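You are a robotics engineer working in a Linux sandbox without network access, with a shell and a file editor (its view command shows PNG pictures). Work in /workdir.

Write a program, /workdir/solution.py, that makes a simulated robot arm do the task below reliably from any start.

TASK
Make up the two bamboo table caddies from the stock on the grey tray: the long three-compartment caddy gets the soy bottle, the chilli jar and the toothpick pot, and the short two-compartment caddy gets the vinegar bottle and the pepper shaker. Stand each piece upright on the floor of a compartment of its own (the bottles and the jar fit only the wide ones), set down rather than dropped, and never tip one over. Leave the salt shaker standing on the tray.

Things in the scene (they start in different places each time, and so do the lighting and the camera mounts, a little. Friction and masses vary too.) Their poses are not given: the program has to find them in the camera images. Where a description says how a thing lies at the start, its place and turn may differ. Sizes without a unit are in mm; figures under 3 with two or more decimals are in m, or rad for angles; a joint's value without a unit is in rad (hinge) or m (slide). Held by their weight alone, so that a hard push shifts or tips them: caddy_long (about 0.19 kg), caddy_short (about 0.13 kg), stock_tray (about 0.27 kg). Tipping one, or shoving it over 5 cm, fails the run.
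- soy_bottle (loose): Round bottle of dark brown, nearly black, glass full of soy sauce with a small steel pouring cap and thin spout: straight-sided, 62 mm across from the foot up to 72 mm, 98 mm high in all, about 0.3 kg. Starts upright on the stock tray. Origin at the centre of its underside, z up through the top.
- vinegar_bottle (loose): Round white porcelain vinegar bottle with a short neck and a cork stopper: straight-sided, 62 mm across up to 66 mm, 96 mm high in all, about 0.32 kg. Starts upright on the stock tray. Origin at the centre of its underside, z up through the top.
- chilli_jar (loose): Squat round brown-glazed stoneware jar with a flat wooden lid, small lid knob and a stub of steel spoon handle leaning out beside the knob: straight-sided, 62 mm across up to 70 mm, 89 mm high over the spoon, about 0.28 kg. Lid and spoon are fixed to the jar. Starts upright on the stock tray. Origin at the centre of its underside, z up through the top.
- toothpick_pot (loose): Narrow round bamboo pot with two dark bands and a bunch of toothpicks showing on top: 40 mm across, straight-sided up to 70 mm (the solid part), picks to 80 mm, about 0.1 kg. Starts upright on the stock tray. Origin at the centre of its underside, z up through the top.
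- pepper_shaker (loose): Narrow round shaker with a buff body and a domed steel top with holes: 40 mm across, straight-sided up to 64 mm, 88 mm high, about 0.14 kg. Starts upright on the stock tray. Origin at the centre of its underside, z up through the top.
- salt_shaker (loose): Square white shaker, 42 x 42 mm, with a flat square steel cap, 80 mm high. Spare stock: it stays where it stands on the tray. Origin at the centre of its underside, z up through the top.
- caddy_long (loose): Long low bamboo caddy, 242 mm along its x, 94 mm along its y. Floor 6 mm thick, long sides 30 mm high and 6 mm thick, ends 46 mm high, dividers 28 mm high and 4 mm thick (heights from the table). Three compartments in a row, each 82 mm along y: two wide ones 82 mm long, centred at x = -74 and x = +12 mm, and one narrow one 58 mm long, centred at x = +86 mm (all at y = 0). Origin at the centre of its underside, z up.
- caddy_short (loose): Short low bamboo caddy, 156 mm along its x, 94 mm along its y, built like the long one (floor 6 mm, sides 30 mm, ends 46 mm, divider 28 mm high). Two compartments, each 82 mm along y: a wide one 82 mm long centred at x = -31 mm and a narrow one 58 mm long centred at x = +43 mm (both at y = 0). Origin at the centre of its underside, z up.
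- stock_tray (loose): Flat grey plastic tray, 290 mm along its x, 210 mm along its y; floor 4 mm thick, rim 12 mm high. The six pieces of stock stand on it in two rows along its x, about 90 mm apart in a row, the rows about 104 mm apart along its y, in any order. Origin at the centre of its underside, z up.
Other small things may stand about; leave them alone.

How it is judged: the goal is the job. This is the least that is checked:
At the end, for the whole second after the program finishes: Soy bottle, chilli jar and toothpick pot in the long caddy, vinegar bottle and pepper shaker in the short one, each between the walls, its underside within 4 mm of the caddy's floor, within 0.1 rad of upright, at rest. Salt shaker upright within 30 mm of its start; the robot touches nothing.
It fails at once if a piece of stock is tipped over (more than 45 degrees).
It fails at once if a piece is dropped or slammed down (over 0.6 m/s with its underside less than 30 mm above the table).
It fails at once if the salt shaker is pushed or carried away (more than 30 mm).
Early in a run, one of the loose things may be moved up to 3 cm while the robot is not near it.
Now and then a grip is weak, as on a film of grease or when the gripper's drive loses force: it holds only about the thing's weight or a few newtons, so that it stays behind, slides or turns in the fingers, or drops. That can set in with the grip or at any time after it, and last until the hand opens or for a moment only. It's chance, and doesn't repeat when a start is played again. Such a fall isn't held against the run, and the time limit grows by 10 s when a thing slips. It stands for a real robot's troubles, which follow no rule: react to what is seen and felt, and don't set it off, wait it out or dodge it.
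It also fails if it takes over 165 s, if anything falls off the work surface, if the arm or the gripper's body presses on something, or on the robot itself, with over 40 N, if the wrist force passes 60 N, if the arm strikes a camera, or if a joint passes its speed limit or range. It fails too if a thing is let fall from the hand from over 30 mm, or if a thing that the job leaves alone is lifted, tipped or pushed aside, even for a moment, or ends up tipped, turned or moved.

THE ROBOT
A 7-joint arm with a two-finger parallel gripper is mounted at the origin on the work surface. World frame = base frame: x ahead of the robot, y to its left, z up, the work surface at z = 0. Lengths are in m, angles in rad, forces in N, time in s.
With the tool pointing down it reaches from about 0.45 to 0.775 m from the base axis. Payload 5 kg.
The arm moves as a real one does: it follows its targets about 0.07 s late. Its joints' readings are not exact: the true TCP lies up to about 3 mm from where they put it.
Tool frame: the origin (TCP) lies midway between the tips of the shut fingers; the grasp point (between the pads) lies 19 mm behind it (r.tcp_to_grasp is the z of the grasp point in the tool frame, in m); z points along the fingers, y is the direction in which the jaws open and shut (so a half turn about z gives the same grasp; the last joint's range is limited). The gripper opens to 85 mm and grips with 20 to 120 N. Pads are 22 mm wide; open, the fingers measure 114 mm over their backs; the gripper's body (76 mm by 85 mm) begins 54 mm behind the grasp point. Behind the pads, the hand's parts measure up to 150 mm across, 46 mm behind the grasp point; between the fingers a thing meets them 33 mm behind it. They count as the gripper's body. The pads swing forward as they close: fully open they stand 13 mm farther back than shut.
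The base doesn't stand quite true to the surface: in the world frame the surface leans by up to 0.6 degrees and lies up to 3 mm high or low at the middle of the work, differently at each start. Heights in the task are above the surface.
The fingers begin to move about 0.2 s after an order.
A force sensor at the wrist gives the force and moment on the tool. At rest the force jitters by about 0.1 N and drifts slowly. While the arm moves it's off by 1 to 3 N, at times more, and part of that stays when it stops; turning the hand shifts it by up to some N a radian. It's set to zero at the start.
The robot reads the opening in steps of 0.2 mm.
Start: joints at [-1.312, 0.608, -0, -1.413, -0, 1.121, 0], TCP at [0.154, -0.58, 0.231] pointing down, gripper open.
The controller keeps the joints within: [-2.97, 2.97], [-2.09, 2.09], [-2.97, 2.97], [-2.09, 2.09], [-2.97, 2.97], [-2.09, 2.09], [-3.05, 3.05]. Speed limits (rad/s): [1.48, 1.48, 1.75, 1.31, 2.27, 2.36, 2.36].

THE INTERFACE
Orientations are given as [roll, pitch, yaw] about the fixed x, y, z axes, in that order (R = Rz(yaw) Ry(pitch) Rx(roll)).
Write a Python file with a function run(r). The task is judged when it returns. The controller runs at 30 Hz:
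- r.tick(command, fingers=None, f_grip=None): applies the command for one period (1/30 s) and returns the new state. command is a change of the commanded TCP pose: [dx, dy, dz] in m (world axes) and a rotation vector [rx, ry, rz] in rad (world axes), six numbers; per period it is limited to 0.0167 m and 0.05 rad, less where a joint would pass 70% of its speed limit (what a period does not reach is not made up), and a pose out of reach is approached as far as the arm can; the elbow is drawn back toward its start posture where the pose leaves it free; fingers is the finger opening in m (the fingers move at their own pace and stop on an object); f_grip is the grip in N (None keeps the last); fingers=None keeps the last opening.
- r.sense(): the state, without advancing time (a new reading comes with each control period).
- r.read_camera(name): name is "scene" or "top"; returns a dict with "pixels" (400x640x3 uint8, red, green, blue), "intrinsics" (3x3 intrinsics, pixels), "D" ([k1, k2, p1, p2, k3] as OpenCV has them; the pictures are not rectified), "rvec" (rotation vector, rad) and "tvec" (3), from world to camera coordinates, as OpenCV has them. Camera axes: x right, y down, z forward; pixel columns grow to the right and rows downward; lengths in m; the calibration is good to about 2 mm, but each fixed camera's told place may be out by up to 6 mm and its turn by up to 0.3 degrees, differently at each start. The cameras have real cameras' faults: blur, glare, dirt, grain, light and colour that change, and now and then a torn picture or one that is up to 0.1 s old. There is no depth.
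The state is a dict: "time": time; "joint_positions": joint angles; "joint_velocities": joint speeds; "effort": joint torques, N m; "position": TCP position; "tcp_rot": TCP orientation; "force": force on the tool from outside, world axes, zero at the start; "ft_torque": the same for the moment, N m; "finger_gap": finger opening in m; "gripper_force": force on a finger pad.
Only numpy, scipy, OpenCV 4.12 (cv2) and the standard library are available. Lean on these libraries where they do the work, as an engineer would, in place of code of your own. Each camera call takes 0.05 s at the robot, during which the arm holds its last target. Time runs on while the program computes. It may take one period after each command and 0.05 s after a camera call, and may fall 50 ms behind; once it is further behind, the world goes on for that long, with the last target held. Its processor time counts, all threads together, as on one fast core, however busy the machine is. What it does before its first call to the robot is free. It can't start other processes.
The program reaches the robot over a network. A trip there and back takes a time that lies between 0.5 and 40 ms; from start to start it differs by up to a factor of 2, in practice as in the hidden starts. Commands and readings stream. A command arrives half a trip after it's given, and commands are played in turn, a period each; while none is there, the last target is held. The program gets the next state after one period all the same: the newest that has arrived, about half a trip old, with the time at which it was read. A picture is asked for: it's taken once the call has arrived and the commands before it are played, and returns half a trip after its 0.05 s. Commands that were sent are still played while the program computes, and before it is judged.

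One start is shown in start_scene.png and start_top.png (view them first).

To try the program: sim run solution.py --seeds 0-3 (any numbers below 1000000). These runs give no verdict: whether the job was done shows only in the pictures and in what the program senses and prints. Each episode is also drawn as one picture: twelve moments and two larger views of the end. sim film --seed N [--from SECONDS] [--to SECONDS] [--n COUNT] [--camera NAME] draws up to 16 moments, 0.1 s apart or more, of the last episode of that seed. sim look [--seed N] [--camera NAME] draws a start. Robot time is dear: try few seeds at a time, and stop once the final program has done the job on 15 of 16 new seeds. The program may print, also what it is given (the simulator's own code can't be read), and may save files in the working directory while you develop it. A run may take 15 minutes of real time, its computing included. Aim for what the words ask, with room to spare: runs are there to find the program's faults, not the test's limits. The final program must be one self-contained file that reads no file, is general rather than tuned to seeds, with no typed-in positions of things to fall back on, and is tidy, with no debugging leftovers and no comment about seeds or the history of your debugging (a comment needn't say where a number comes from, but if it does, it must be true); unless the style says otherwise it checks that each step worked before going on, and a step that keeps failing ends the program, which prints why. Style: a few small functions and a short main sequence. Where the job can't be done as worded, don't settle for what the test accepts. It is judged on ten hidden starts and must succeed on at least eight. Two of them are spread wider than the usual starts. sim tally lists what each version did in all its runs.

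View /workdir/start_scene.png

View /workdir/start_top.png

```bash
cd /workdir; ls -la; sim --help; nproc; python3 -c "import cv2,scipy,numpy;print(cv2.__version__,scipy.__version__,numpy.__version__)"
```

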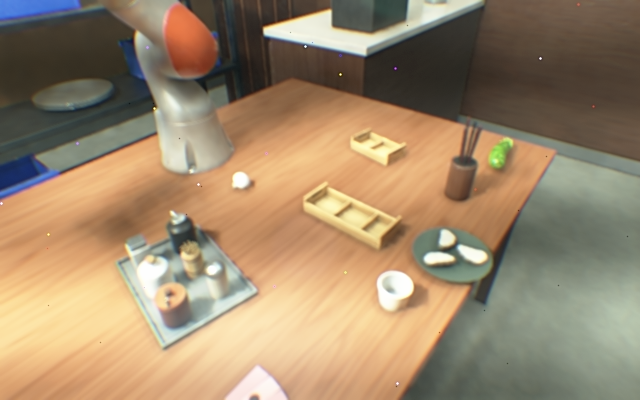

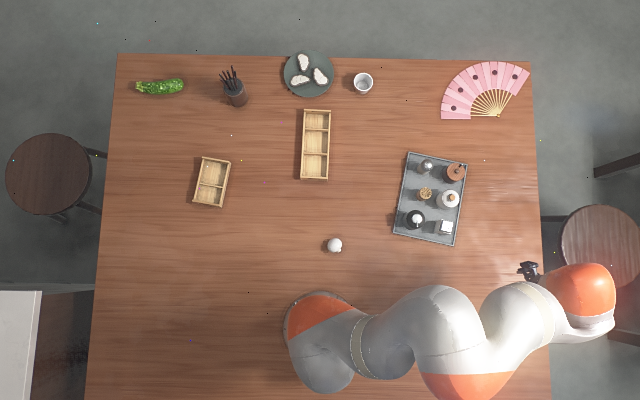

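```text
total 596
drwxr-xr-x  3 agent agent   4096 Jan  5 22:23 .
drwxr-xr-x 23 root  root    4096 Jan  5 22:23 ..
drwxr-xr-x  2 agent agent   4096 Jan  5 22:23 pics
-rw-r--r--  1 agent agent 274535 Jan  1  1970 start_scene.png
-rw-r--r--  1 agent agent 317570 Jan  1  1970 start_top.png
usage: sim [-h] {run,look,film,tally} ...

positional arguments:
  {run,look,film,tally}

options:
  -h, --help            show this help message and exit
4
4.12.0 1.16.1 2.3.5
```

```bash
cd /workdir; for c in run look film tally; do sim $c --help; done; ls pics
cat > cap.py <<'E'
import numpy as np, pickle, time, os
def run(r):
    d={'s':r.sense(),'top':[],'scene':[]}
    for i in range(5):
        for c in ('top','scene'):
            d[c].append(r.read_camera(c))
    print(r.sense(), r.tcp_to_grasp, [a for a in dir(r) if a[0]!='_'])
    for c in ('top','scene'):
        print({k:v for k,v in d[c][0].items() if k!='pixels'})
    os.makedirs('data',exist_ok=True)
    n='data/c%d.pkl'%(abs(d['top'][0]['tvec'][0])*1e8)
    pickle.dump(d,open(n,'wb')); print('FILE',n)
E
time sim run cap.py --seeds 0-1
```

```text
usage: sim run [-h] [--seeds SEEDS] [--film] program

positional arguments:
  program

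options:
  -h, --help     show this help message and exit
  --seeds SEEDS
  --film
usage: sim look [-h] [--seed SEED] [--camera CAMERA]

options:
  -h, --help       show this help message and exit
  --seed SEED
  --camera CAMERA
usage: sim film [-h] [--seed SEED] [--from START] [--to STOP] [--n N]
                [--camera CAMERA]

options:
  -h, --help       show this help message and exit
  --seed SEED
  --from START
  --to STOP
  --n N
  --camera CAMERA
usage: sim tally [-h] [program]

positional arguments:
  program

options:
  -h, --help  show this help message and exit
seed 0: ran (2.02 s)
  peaks (forces smoothed over 0.04 s; joint_speed as a share of its limit): {'wrist_N': 0.06, 'joint_speed': 0.0}
  printed:
    {'time': 0.7083, 'joint_positions': array([-1.31200652e+00,  6.07793758e-01,  9.99860855e-06, -1.41320810e+00,
            1.08288022e-05,  1.12061776e+00,  1.52301815e-05]), 'joint_velocities': array([-0.00039457,  0.00034792, -0.00044337,  0.00053834, -0.00024499,
            0.00122784,  0.0004594 ]), 'effort': array([-6.33929276e-02, -5.78773705e+01, -5.63280695e-01,  2.39605895e+01,
           -6.57937260e-01, -1.28517375e-02,  1.98720170e-03]), 'position': array([ 0.15354949, -0.57999797,  0.23132192]), 'tcp_rot': array([-3.14157719e+00,  2.69642794e-05, -1.31201826e+00]), 'force': array([-0.0880072 , -0.17084414, -0.04755147]), 'ft_torque': array([-0.00263077, -0.00467342, -0.00433885]), 'gripper_force': 0.0, 'finger_gap': 0.08547} -0.0187 ['IKError', 'read_camera', 'sense', 'tcp_to_grasp', 'tick']
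    {'intrinsics': array([[489.59,   0.  , 316.41],
           [  0.  , 489.59, 177.19],
           [  0.  ,   0.  ,   1.  ]]), 'D': array([0., 0., 0., 0., 0.]), 'rvec': array([ 2.10909616, -2.12556979,  0.2018848 ]), 'tvec': array([0.01011703, 0.51723062, 1.58729104])}
    {'intrinsics': array([[391.81,   0.  , 319.48],
           [  0.  , 391.29, 198.18],
           [  0.  ,   0.  ,   1.  ]]), 'D': array([-0.05131,  0.06301, -0.00028,  0.00131, -0.0217 ]), 'rvec': array([ 2.098877  ,  0.78623939, -0.38661476]), 'tvec': array([-0.39734702, -0.16311401,  1.34385096])}
    FILE data/c1011703.pkl
seed 1: ran (2.06 s)
  peaks (forces smoothed over 0.04 s; joint_speed as a share of its limit): {'wrist_N': 0.02, 'joint_speed': 0.0}
  printed:
    {'time': 0.75, 'joint_positions': array([-1.31200369e+00,  6.07848600e-01,  9.08491299e-06, -1.41320162e+00,
           -1.92340541e-06,  1.12057332e+00, -1.93579784e-05]), 'joint_velocities': array([-9.60188058e-04, -2.95107854e-05,  4.22532087e-04,  1.05067577e-03,
            6.11598120e-05,  7.42023325e-04, -6.65049272e-04]), 'effort': array([ 4.84732242e-01, -5.80176655e+01, -3.06594850e-01,  2.38989893e+01,
           -6.27153698e-01,  7.31949484e-03, -1.15528302e-03]), 'position': array([ 0.15354969, -0.58000756,  0.23129135]), 'tcp_rot': array([-3.14158920e+00,  3.08833034e-05, -1.31197603e+00]), 'force': array([-0.01459555,  0.26273983, -0.15700749]), 'ft_torque': array([-0.00109968, -0.00150685, -0.00097565]), 'gripper_force': 0.0, 'finger_gap': 0.08547} -0.0187 ['IKError', 'read_camera', 'sense', 'tcp_to_grasp', 'tick']
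    {'intrinsics': array([[489.59,   0.  , 316.41],
           [  0.  , 489.59, 177.19],
           [  0.  ,   0.  ,   1.  ]]), 'D': array([0., 0., 0., 0., 0.]), 'rvec': array([ 2.08000597, -2.15641091,  0.19836069]), 'tvec': array([0.04201873, 0.51198267, 1.6099579 ])}
    {'intrinsics': array([[391.81,   0.  , 319.48],
           [  0.  , 391.29, 198.18],
           [  0.  ,   0.  ,   1.  ]]), 'D': array([-0.05131,  0.06301, -0.00028,  0.00131, -0.0217 ]), 'rvec': array([ 2.06870298,  0.75444947, -0.39460569]), 'tvec': array([-0.40758078, -0.15052286,  1.33636925])}
    FILE data/c4201872.pkl
2 run

real	0m5.467s
user	0m0.028s
sys	0m0.000s
```

```bash
cd /workdir; mv data/c1011703.pkl data/s0.pkl; mv data/c4201872.pkl data/s1.pkl
sim run cap.py --seeds 2-19 > out.txt; grep -E "^seed|FILE" out.txt | paste - - | awk '{gsub(":","",$2); print "mv "$NF" data/s"$2".pkl"}' | sh; ls data pics
cat > mont.py <<'E'
import pickle,cv2,numpy as np
for c in ('top','scene'):
    ims=[pickle.load(open(f'data/s{i}.pkl','rb'))[c][0]['pixels'][...,::-1] for i in range(12)]
    cv2.imwrite(f'm_{c}.png',np.vstack([np.hstack(ims[i:i+3]) for i in range(0,12,3)]))
E
python3 mont.py; sim look --seed 3
```

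View /workdir/m_top.png

View /workdir/m_scene.png

```text
data:
s0.pkl
s1.pkl
s10.pkl
s11.pkl
s12.pkl
s13.pkl
s14.pkl
s15.pkl
s16.pkl
s17.pkl
s18.pkl
s19.pkl
s2.pkl
s3.pkl
s4.pkl
s5.pkl
s6.pkl
s7.pkl
s8.pkl
s9.pkl

pics:
picture: /workdir/pics/look_1.png
```

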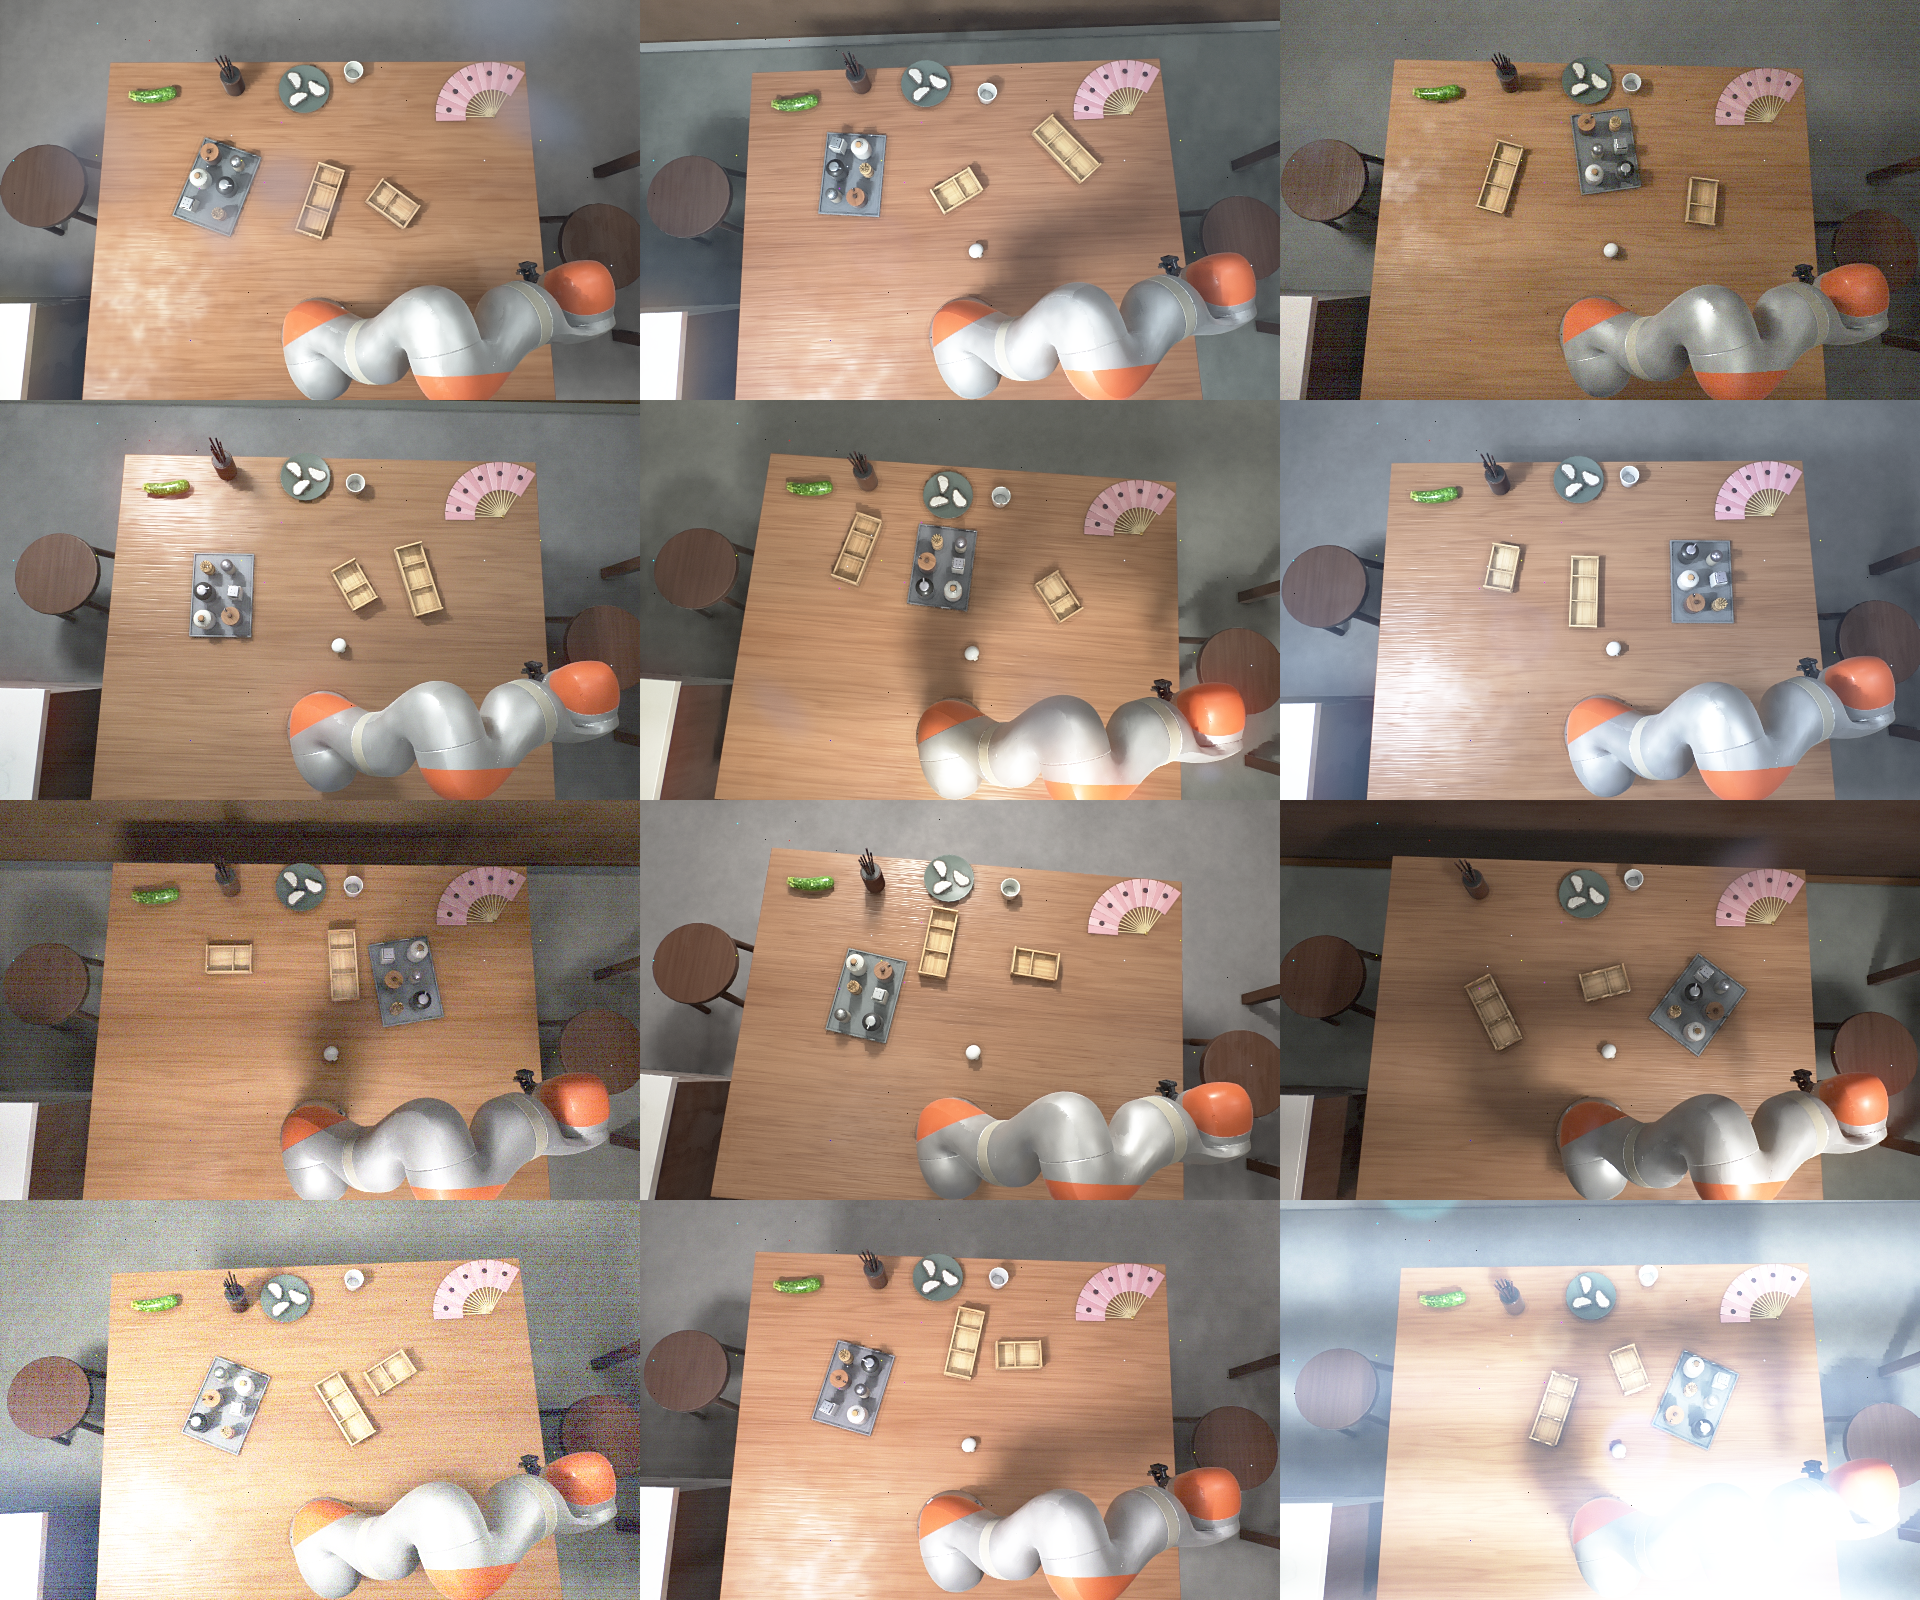

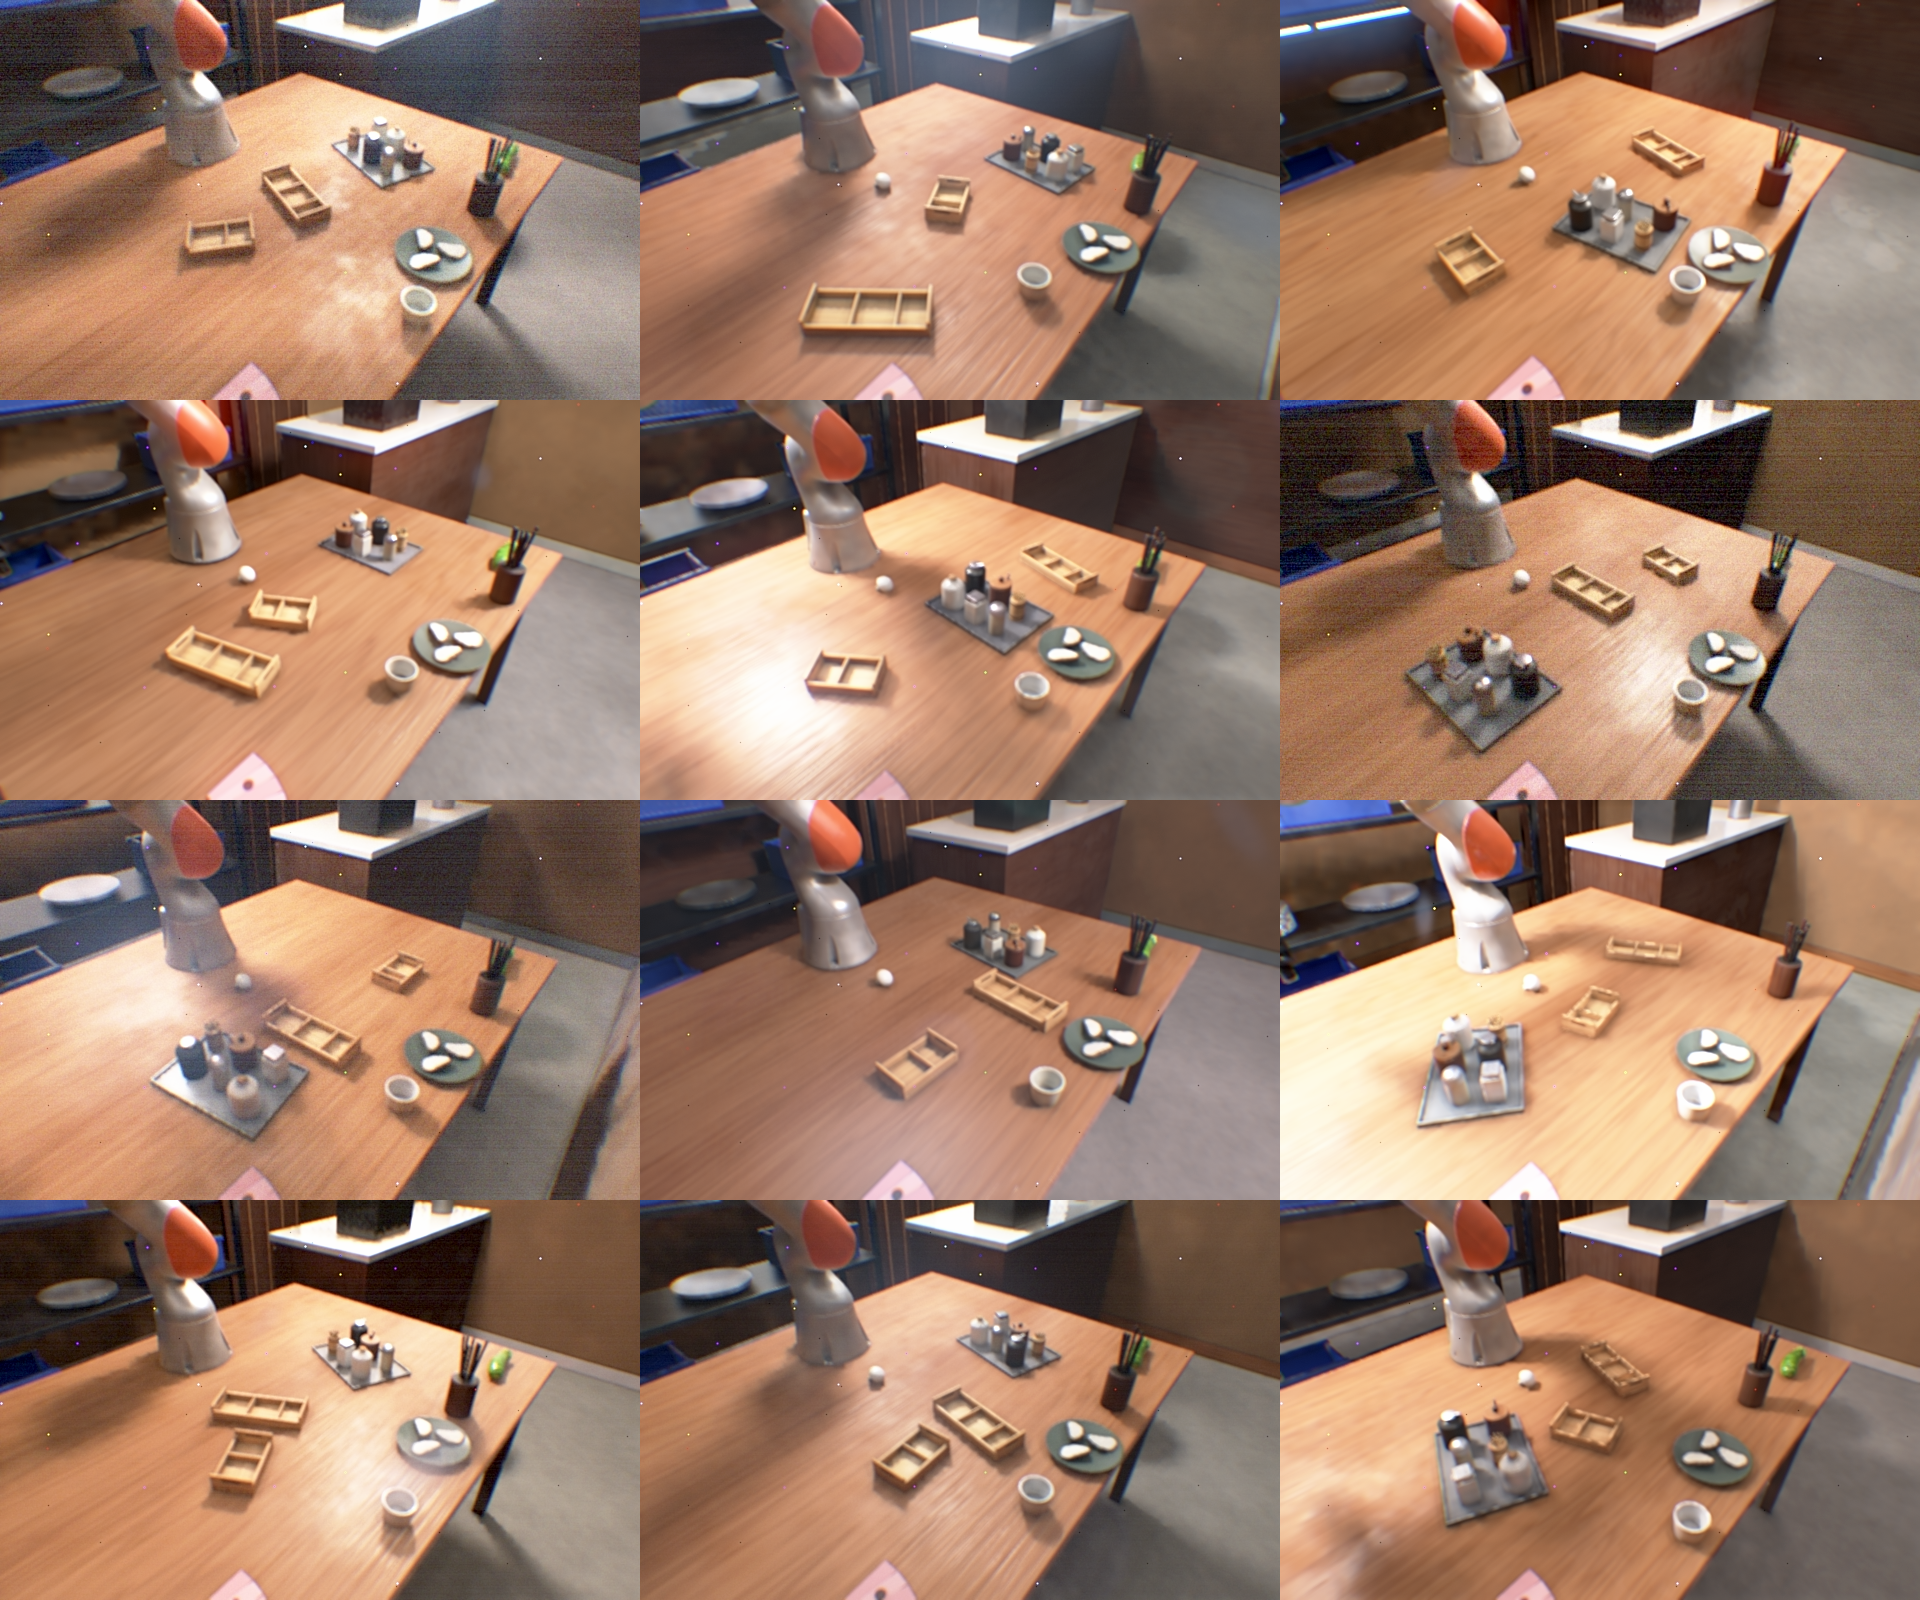

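```bash
cd /workdir; cat > lib0.py <<'E'
import pickle,cv2,numpy as np
def load(i):
    d=pickle.load(open(f'data/s{i}.pkl','rb')); o={}
    for c in ('top','scene'):
        o[c]=dict(d[c][0]); o[c]['pixels']=np.median([f['pixels'] for f in d[c]],axis=0).astype(np.float32)
    return o
def proj(c,P):
    P=np.asarray(P,float)
    return cv2.projectPoints(P.reshape(-1,3),c['rvec'],c['tvec'],c['intrinsics'],c['D'])[0].reshape(P.shape[:-1]+(2,))
E
cat > z.py <<'E'
from lib0 import *
ims=[]
for i in (1,6,8,11,9,13):
    o=load(i)
    ims.append(cv2.resize(o['top']['pixels'][100:260,160:480,::-1],None,fx=3,fy=3,interpolation=cv2.INTER_CUBIC))
    for c in o: 
        R=cv2.Rodrigues(o[c]['rvec'])[0]; print(i,c,-R.T@o[c]['tvec'])
cv2.imwrite('z.png',np.vstack([np.hstack(ims[i:i+2]) for i in (0,2,4)]))
ims=[load(i)['top']['pixels'][...,::-1] for i in range(11,20)]
cv2.imwrite('z2.png',np.vstack([np.hstack(ims[i:i+3]) for i in (0,3,6)]))
E
python3 z.py
```

View /workdir/z.png

View /workdir/z2.png

View /workdir/pics/look_1.png

```text
1 top [0.19697907 0.02102029 1.678277  ]
1 scene [ 1.07415675 -0.64600611  0.63523646]
6 top [0.23211805 0.00303923 1.67362644]
6 scene [ 1.0725269  -0.63190458  0.6678591 ]
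8 top [0.22085951 0.02995593 1.67237888]
8 scene [ 1.10160958 -0.62519408  0.63688651]
11 top [0.18350311 0.01748372 1.68234637]
11 scene [ 1.05824728 -0.60634708  0.66453585]
9 top [0.20475687 0.02540963 1.68176889]
9 scene [ 1.07799715 -0.61559379  0.6484527 ]
13 top [0.22715864 0.01264371 1.68422448]
13 scene [ 1.09412038 -0.62563964  0.66245075]
[ WARN:0@0.474] global loadsave.cpp:1063 imwrite_ Unsupported depth image for selected encoder is fallbacked to CV_8U.
```

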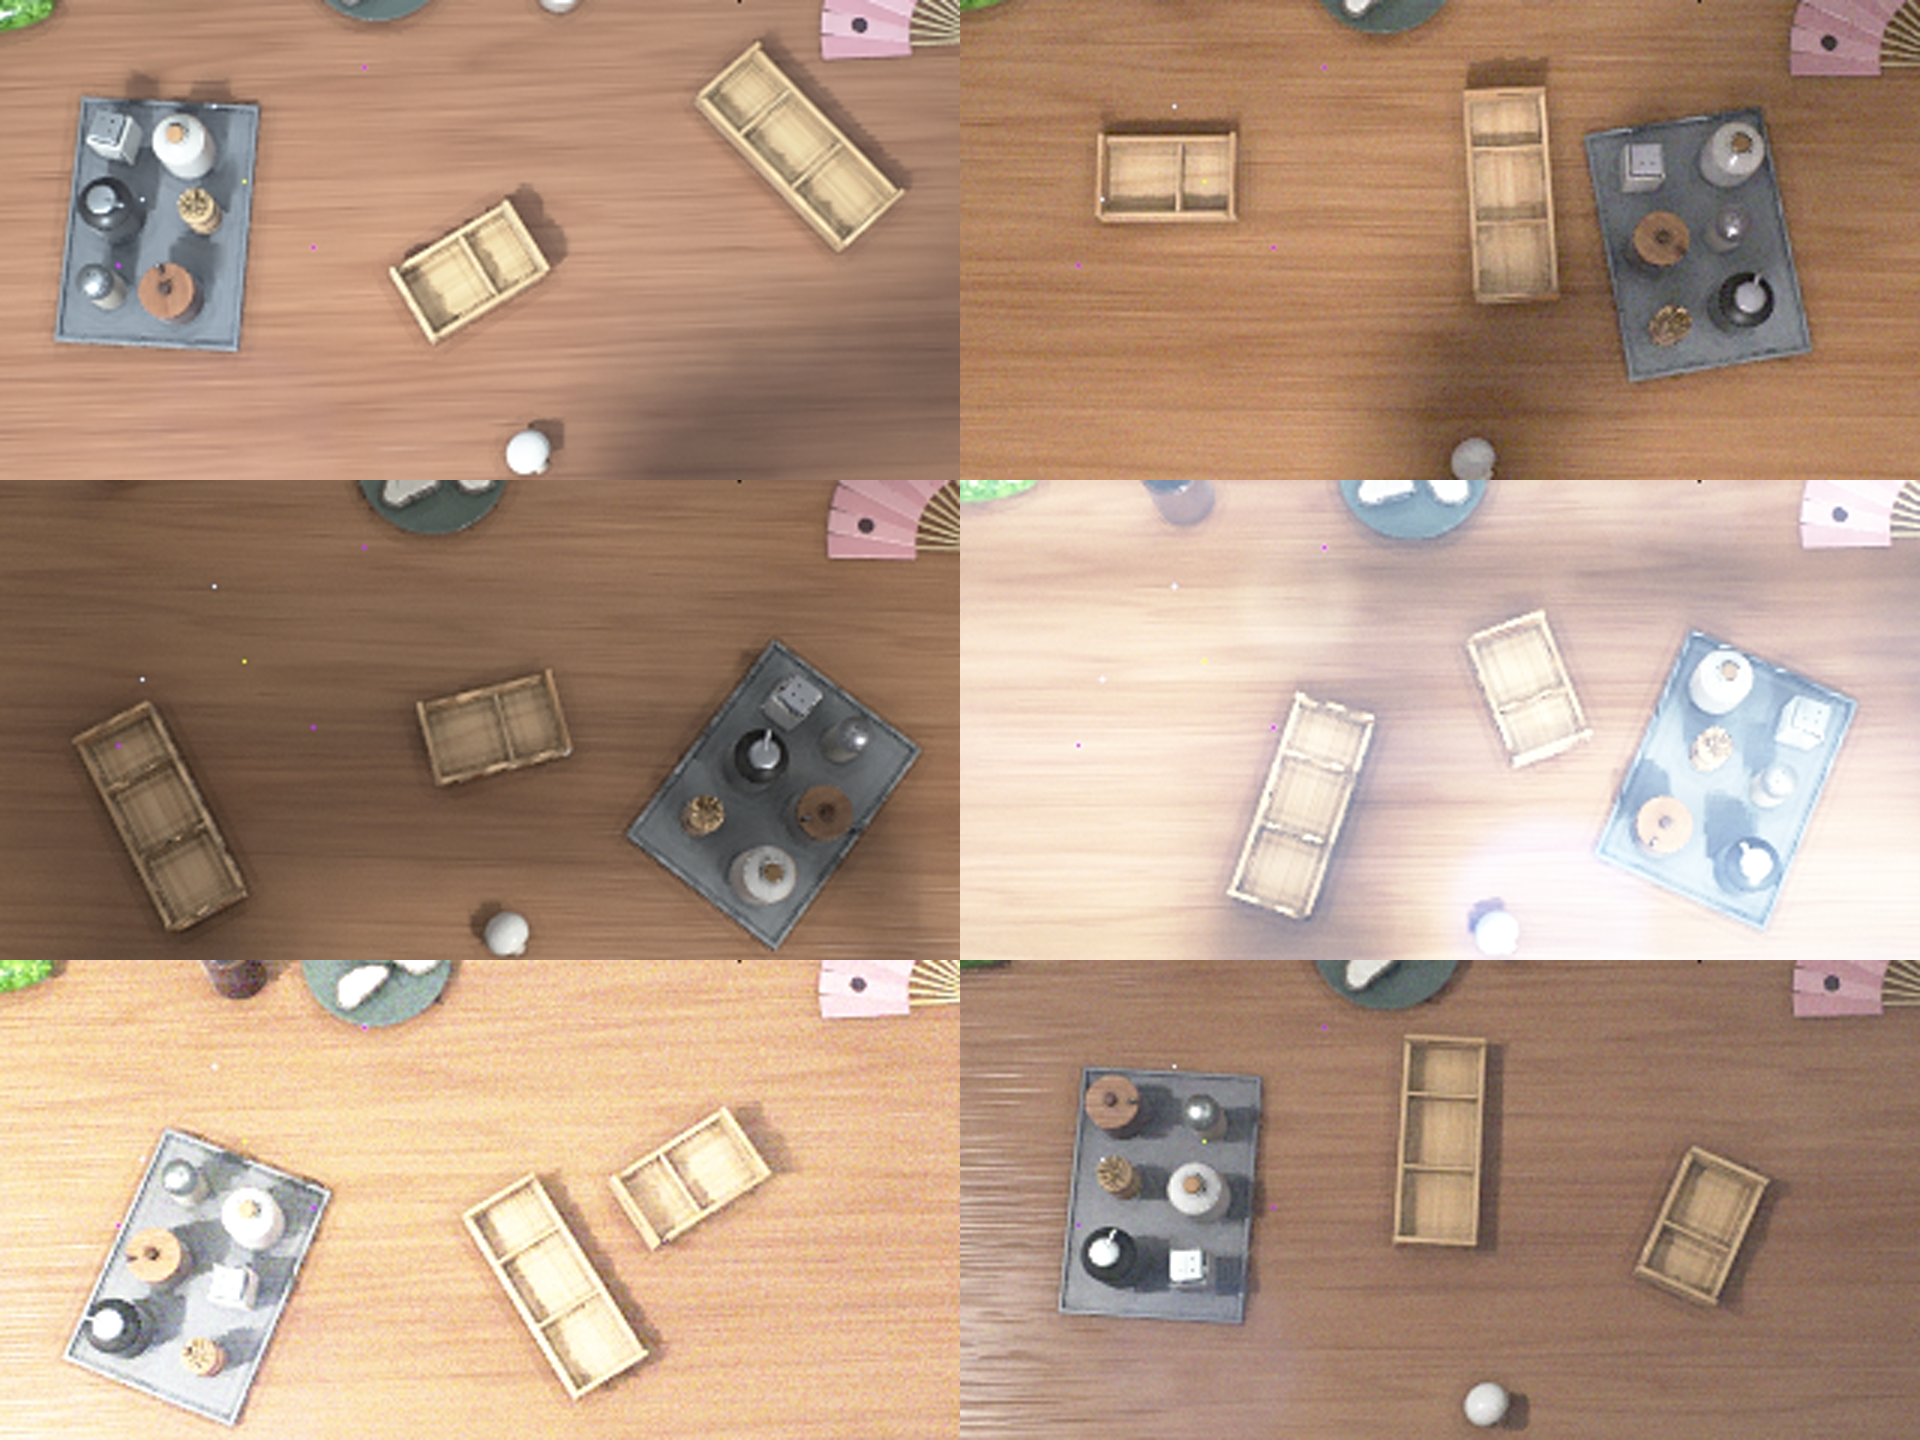

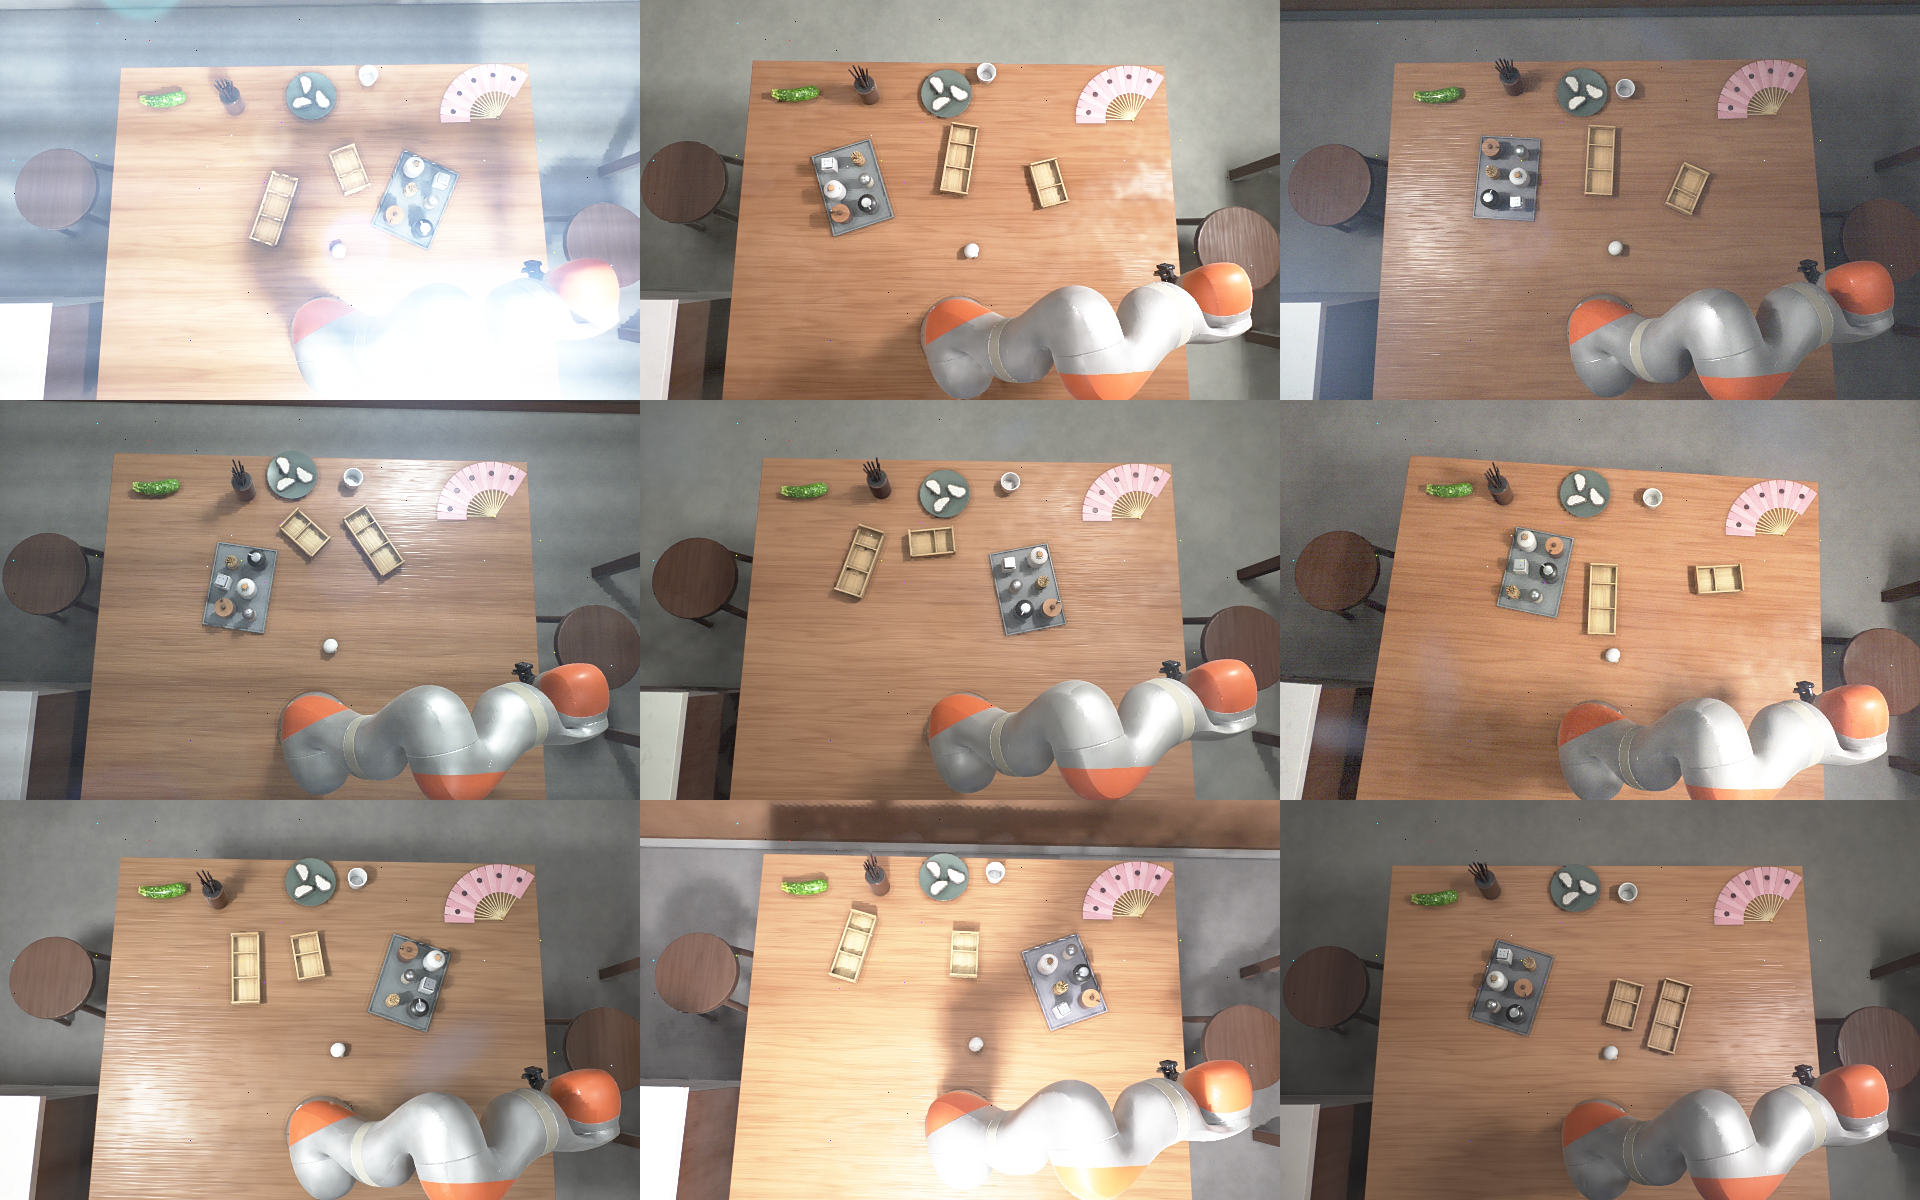

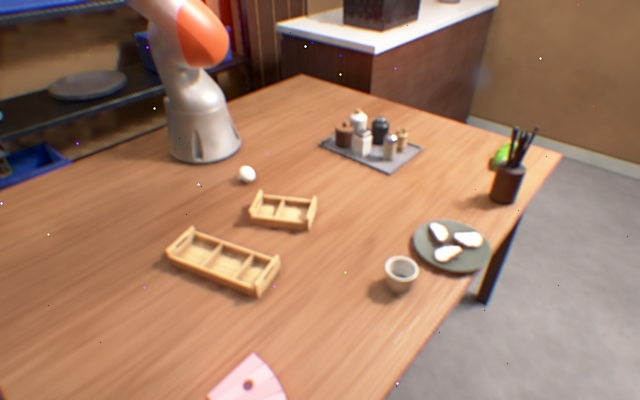

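```bash
cd /workdir; cat > z.py <<'E'
from lib0 import *
ims=[]
for i in range(20):
    o=load(i); c=o['top']
    X,Y=np.meshgrid(np.arange(0.9,0.2,-.001),np.arange(0.65,-0.65,-.001),indexing='ij')
    m=proj(c,np.dstack([X,Y,0*X])).astype(np.float32)
    im=cv2.remap(c['pixels'],m,None,cv2.INTER_CUBIC)
    g=cv2.blur(im[...,2]-im[...,0],(200,200))-cv2.blur(im[...,2]-im[...,0],(400,400)); g[:190]=-999;g[-190:]=-999;g[:,:190]=-999;g[:,-190:]=-999
    v,u=np.unravel_index(g.argmax(),g.shape)
    ims.append(im[v-190:v+190,u-190:u+190,::-1].clip(0,255).astype(np.uint8))
cv2.imwrite('z.png',np.vstack([np.hstack(ims[i:i+5]) for i in range(0,20,5)]))
E
python3 z.py
cat > watch.py <<'E'
import numpy as np, cv2
def run(r):
    prev=None
    while r.sense()['time']<25:
        im=np.median([r.read_camera('top')['pixels'] for _ in range(3)],axis=0).astype(np.float32).mean(2)
        im=np.log(im+10); im=cv2.GaussianBlur(im,(0,0),1)-cv2.GaussianBlur(im,(0,0),5)
        if prev is not None:
            d=cv2.blur(abs(im-prev),(11,11))[100:260,150:500]
            if d.max()>0.04: print(r.sense()['time'],d.max(),np.unravel_index(d.argmax(),d.shape),(d>d.max()/2).sum())
        prev=im
        for _ in range(10): r.tick(np.zeros(6))
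E
time sim run watch.py --seeds 0-3
```

View /workdir/z.png

```text
seed 0: ran (26.78 s)
  peaks (forces smoothed over 0.04 s; joint_speed as a share of its limit): {'wrist_N': 0.06, 'joint_speed': 0.0}
seed 1: ran (26.77 s)
  peaks (forces smoothed over 0.04 s; joint_speed as a share of its limit): {'wrist_N': 0.03, 'joint_speed': 0.0}
seed 2: ran (26.82 s)
  peaks (forces smoothed over 0.04 s; joint_speed as a share of its limit): {'wrist_N': 0.04, 'joint_speed': 0.0}
  printed:
    15.1917 0.045570776 (np.int64(69), np.int64(204)) 644
    16.8417 0.04750166 (np.int64(72), np.int64(203)) 356
    21.2917 0.04657419 (np.int64(71), np.int64(201)) 298
    21.8417 0.04030592 (np.int64(69), np.int64(203)) 769
    25.1667 0.043926466 (np.int64(73), np.int64(205)) 428
seed 3: ran (26.72 s)
  peaks (forces smoothed over 0.04 s; joint_speed as a share of its limit): {'wrist_N': 0.04, 'joint_speed': 0.0}
seed 0 drawn, picture: /workdir/pics/film_24_0.png
seed 1 drawn, picture: /workdir/pics/film_24_1.png
seed 2 drawn, picture: /workdir/pics/film_24_2.png
seed 3 drawn, picture: /workdir/pics/film_24_3.png
4 run

real	1m7.968s
user	0m0.024s
sys	0m0.008s
```

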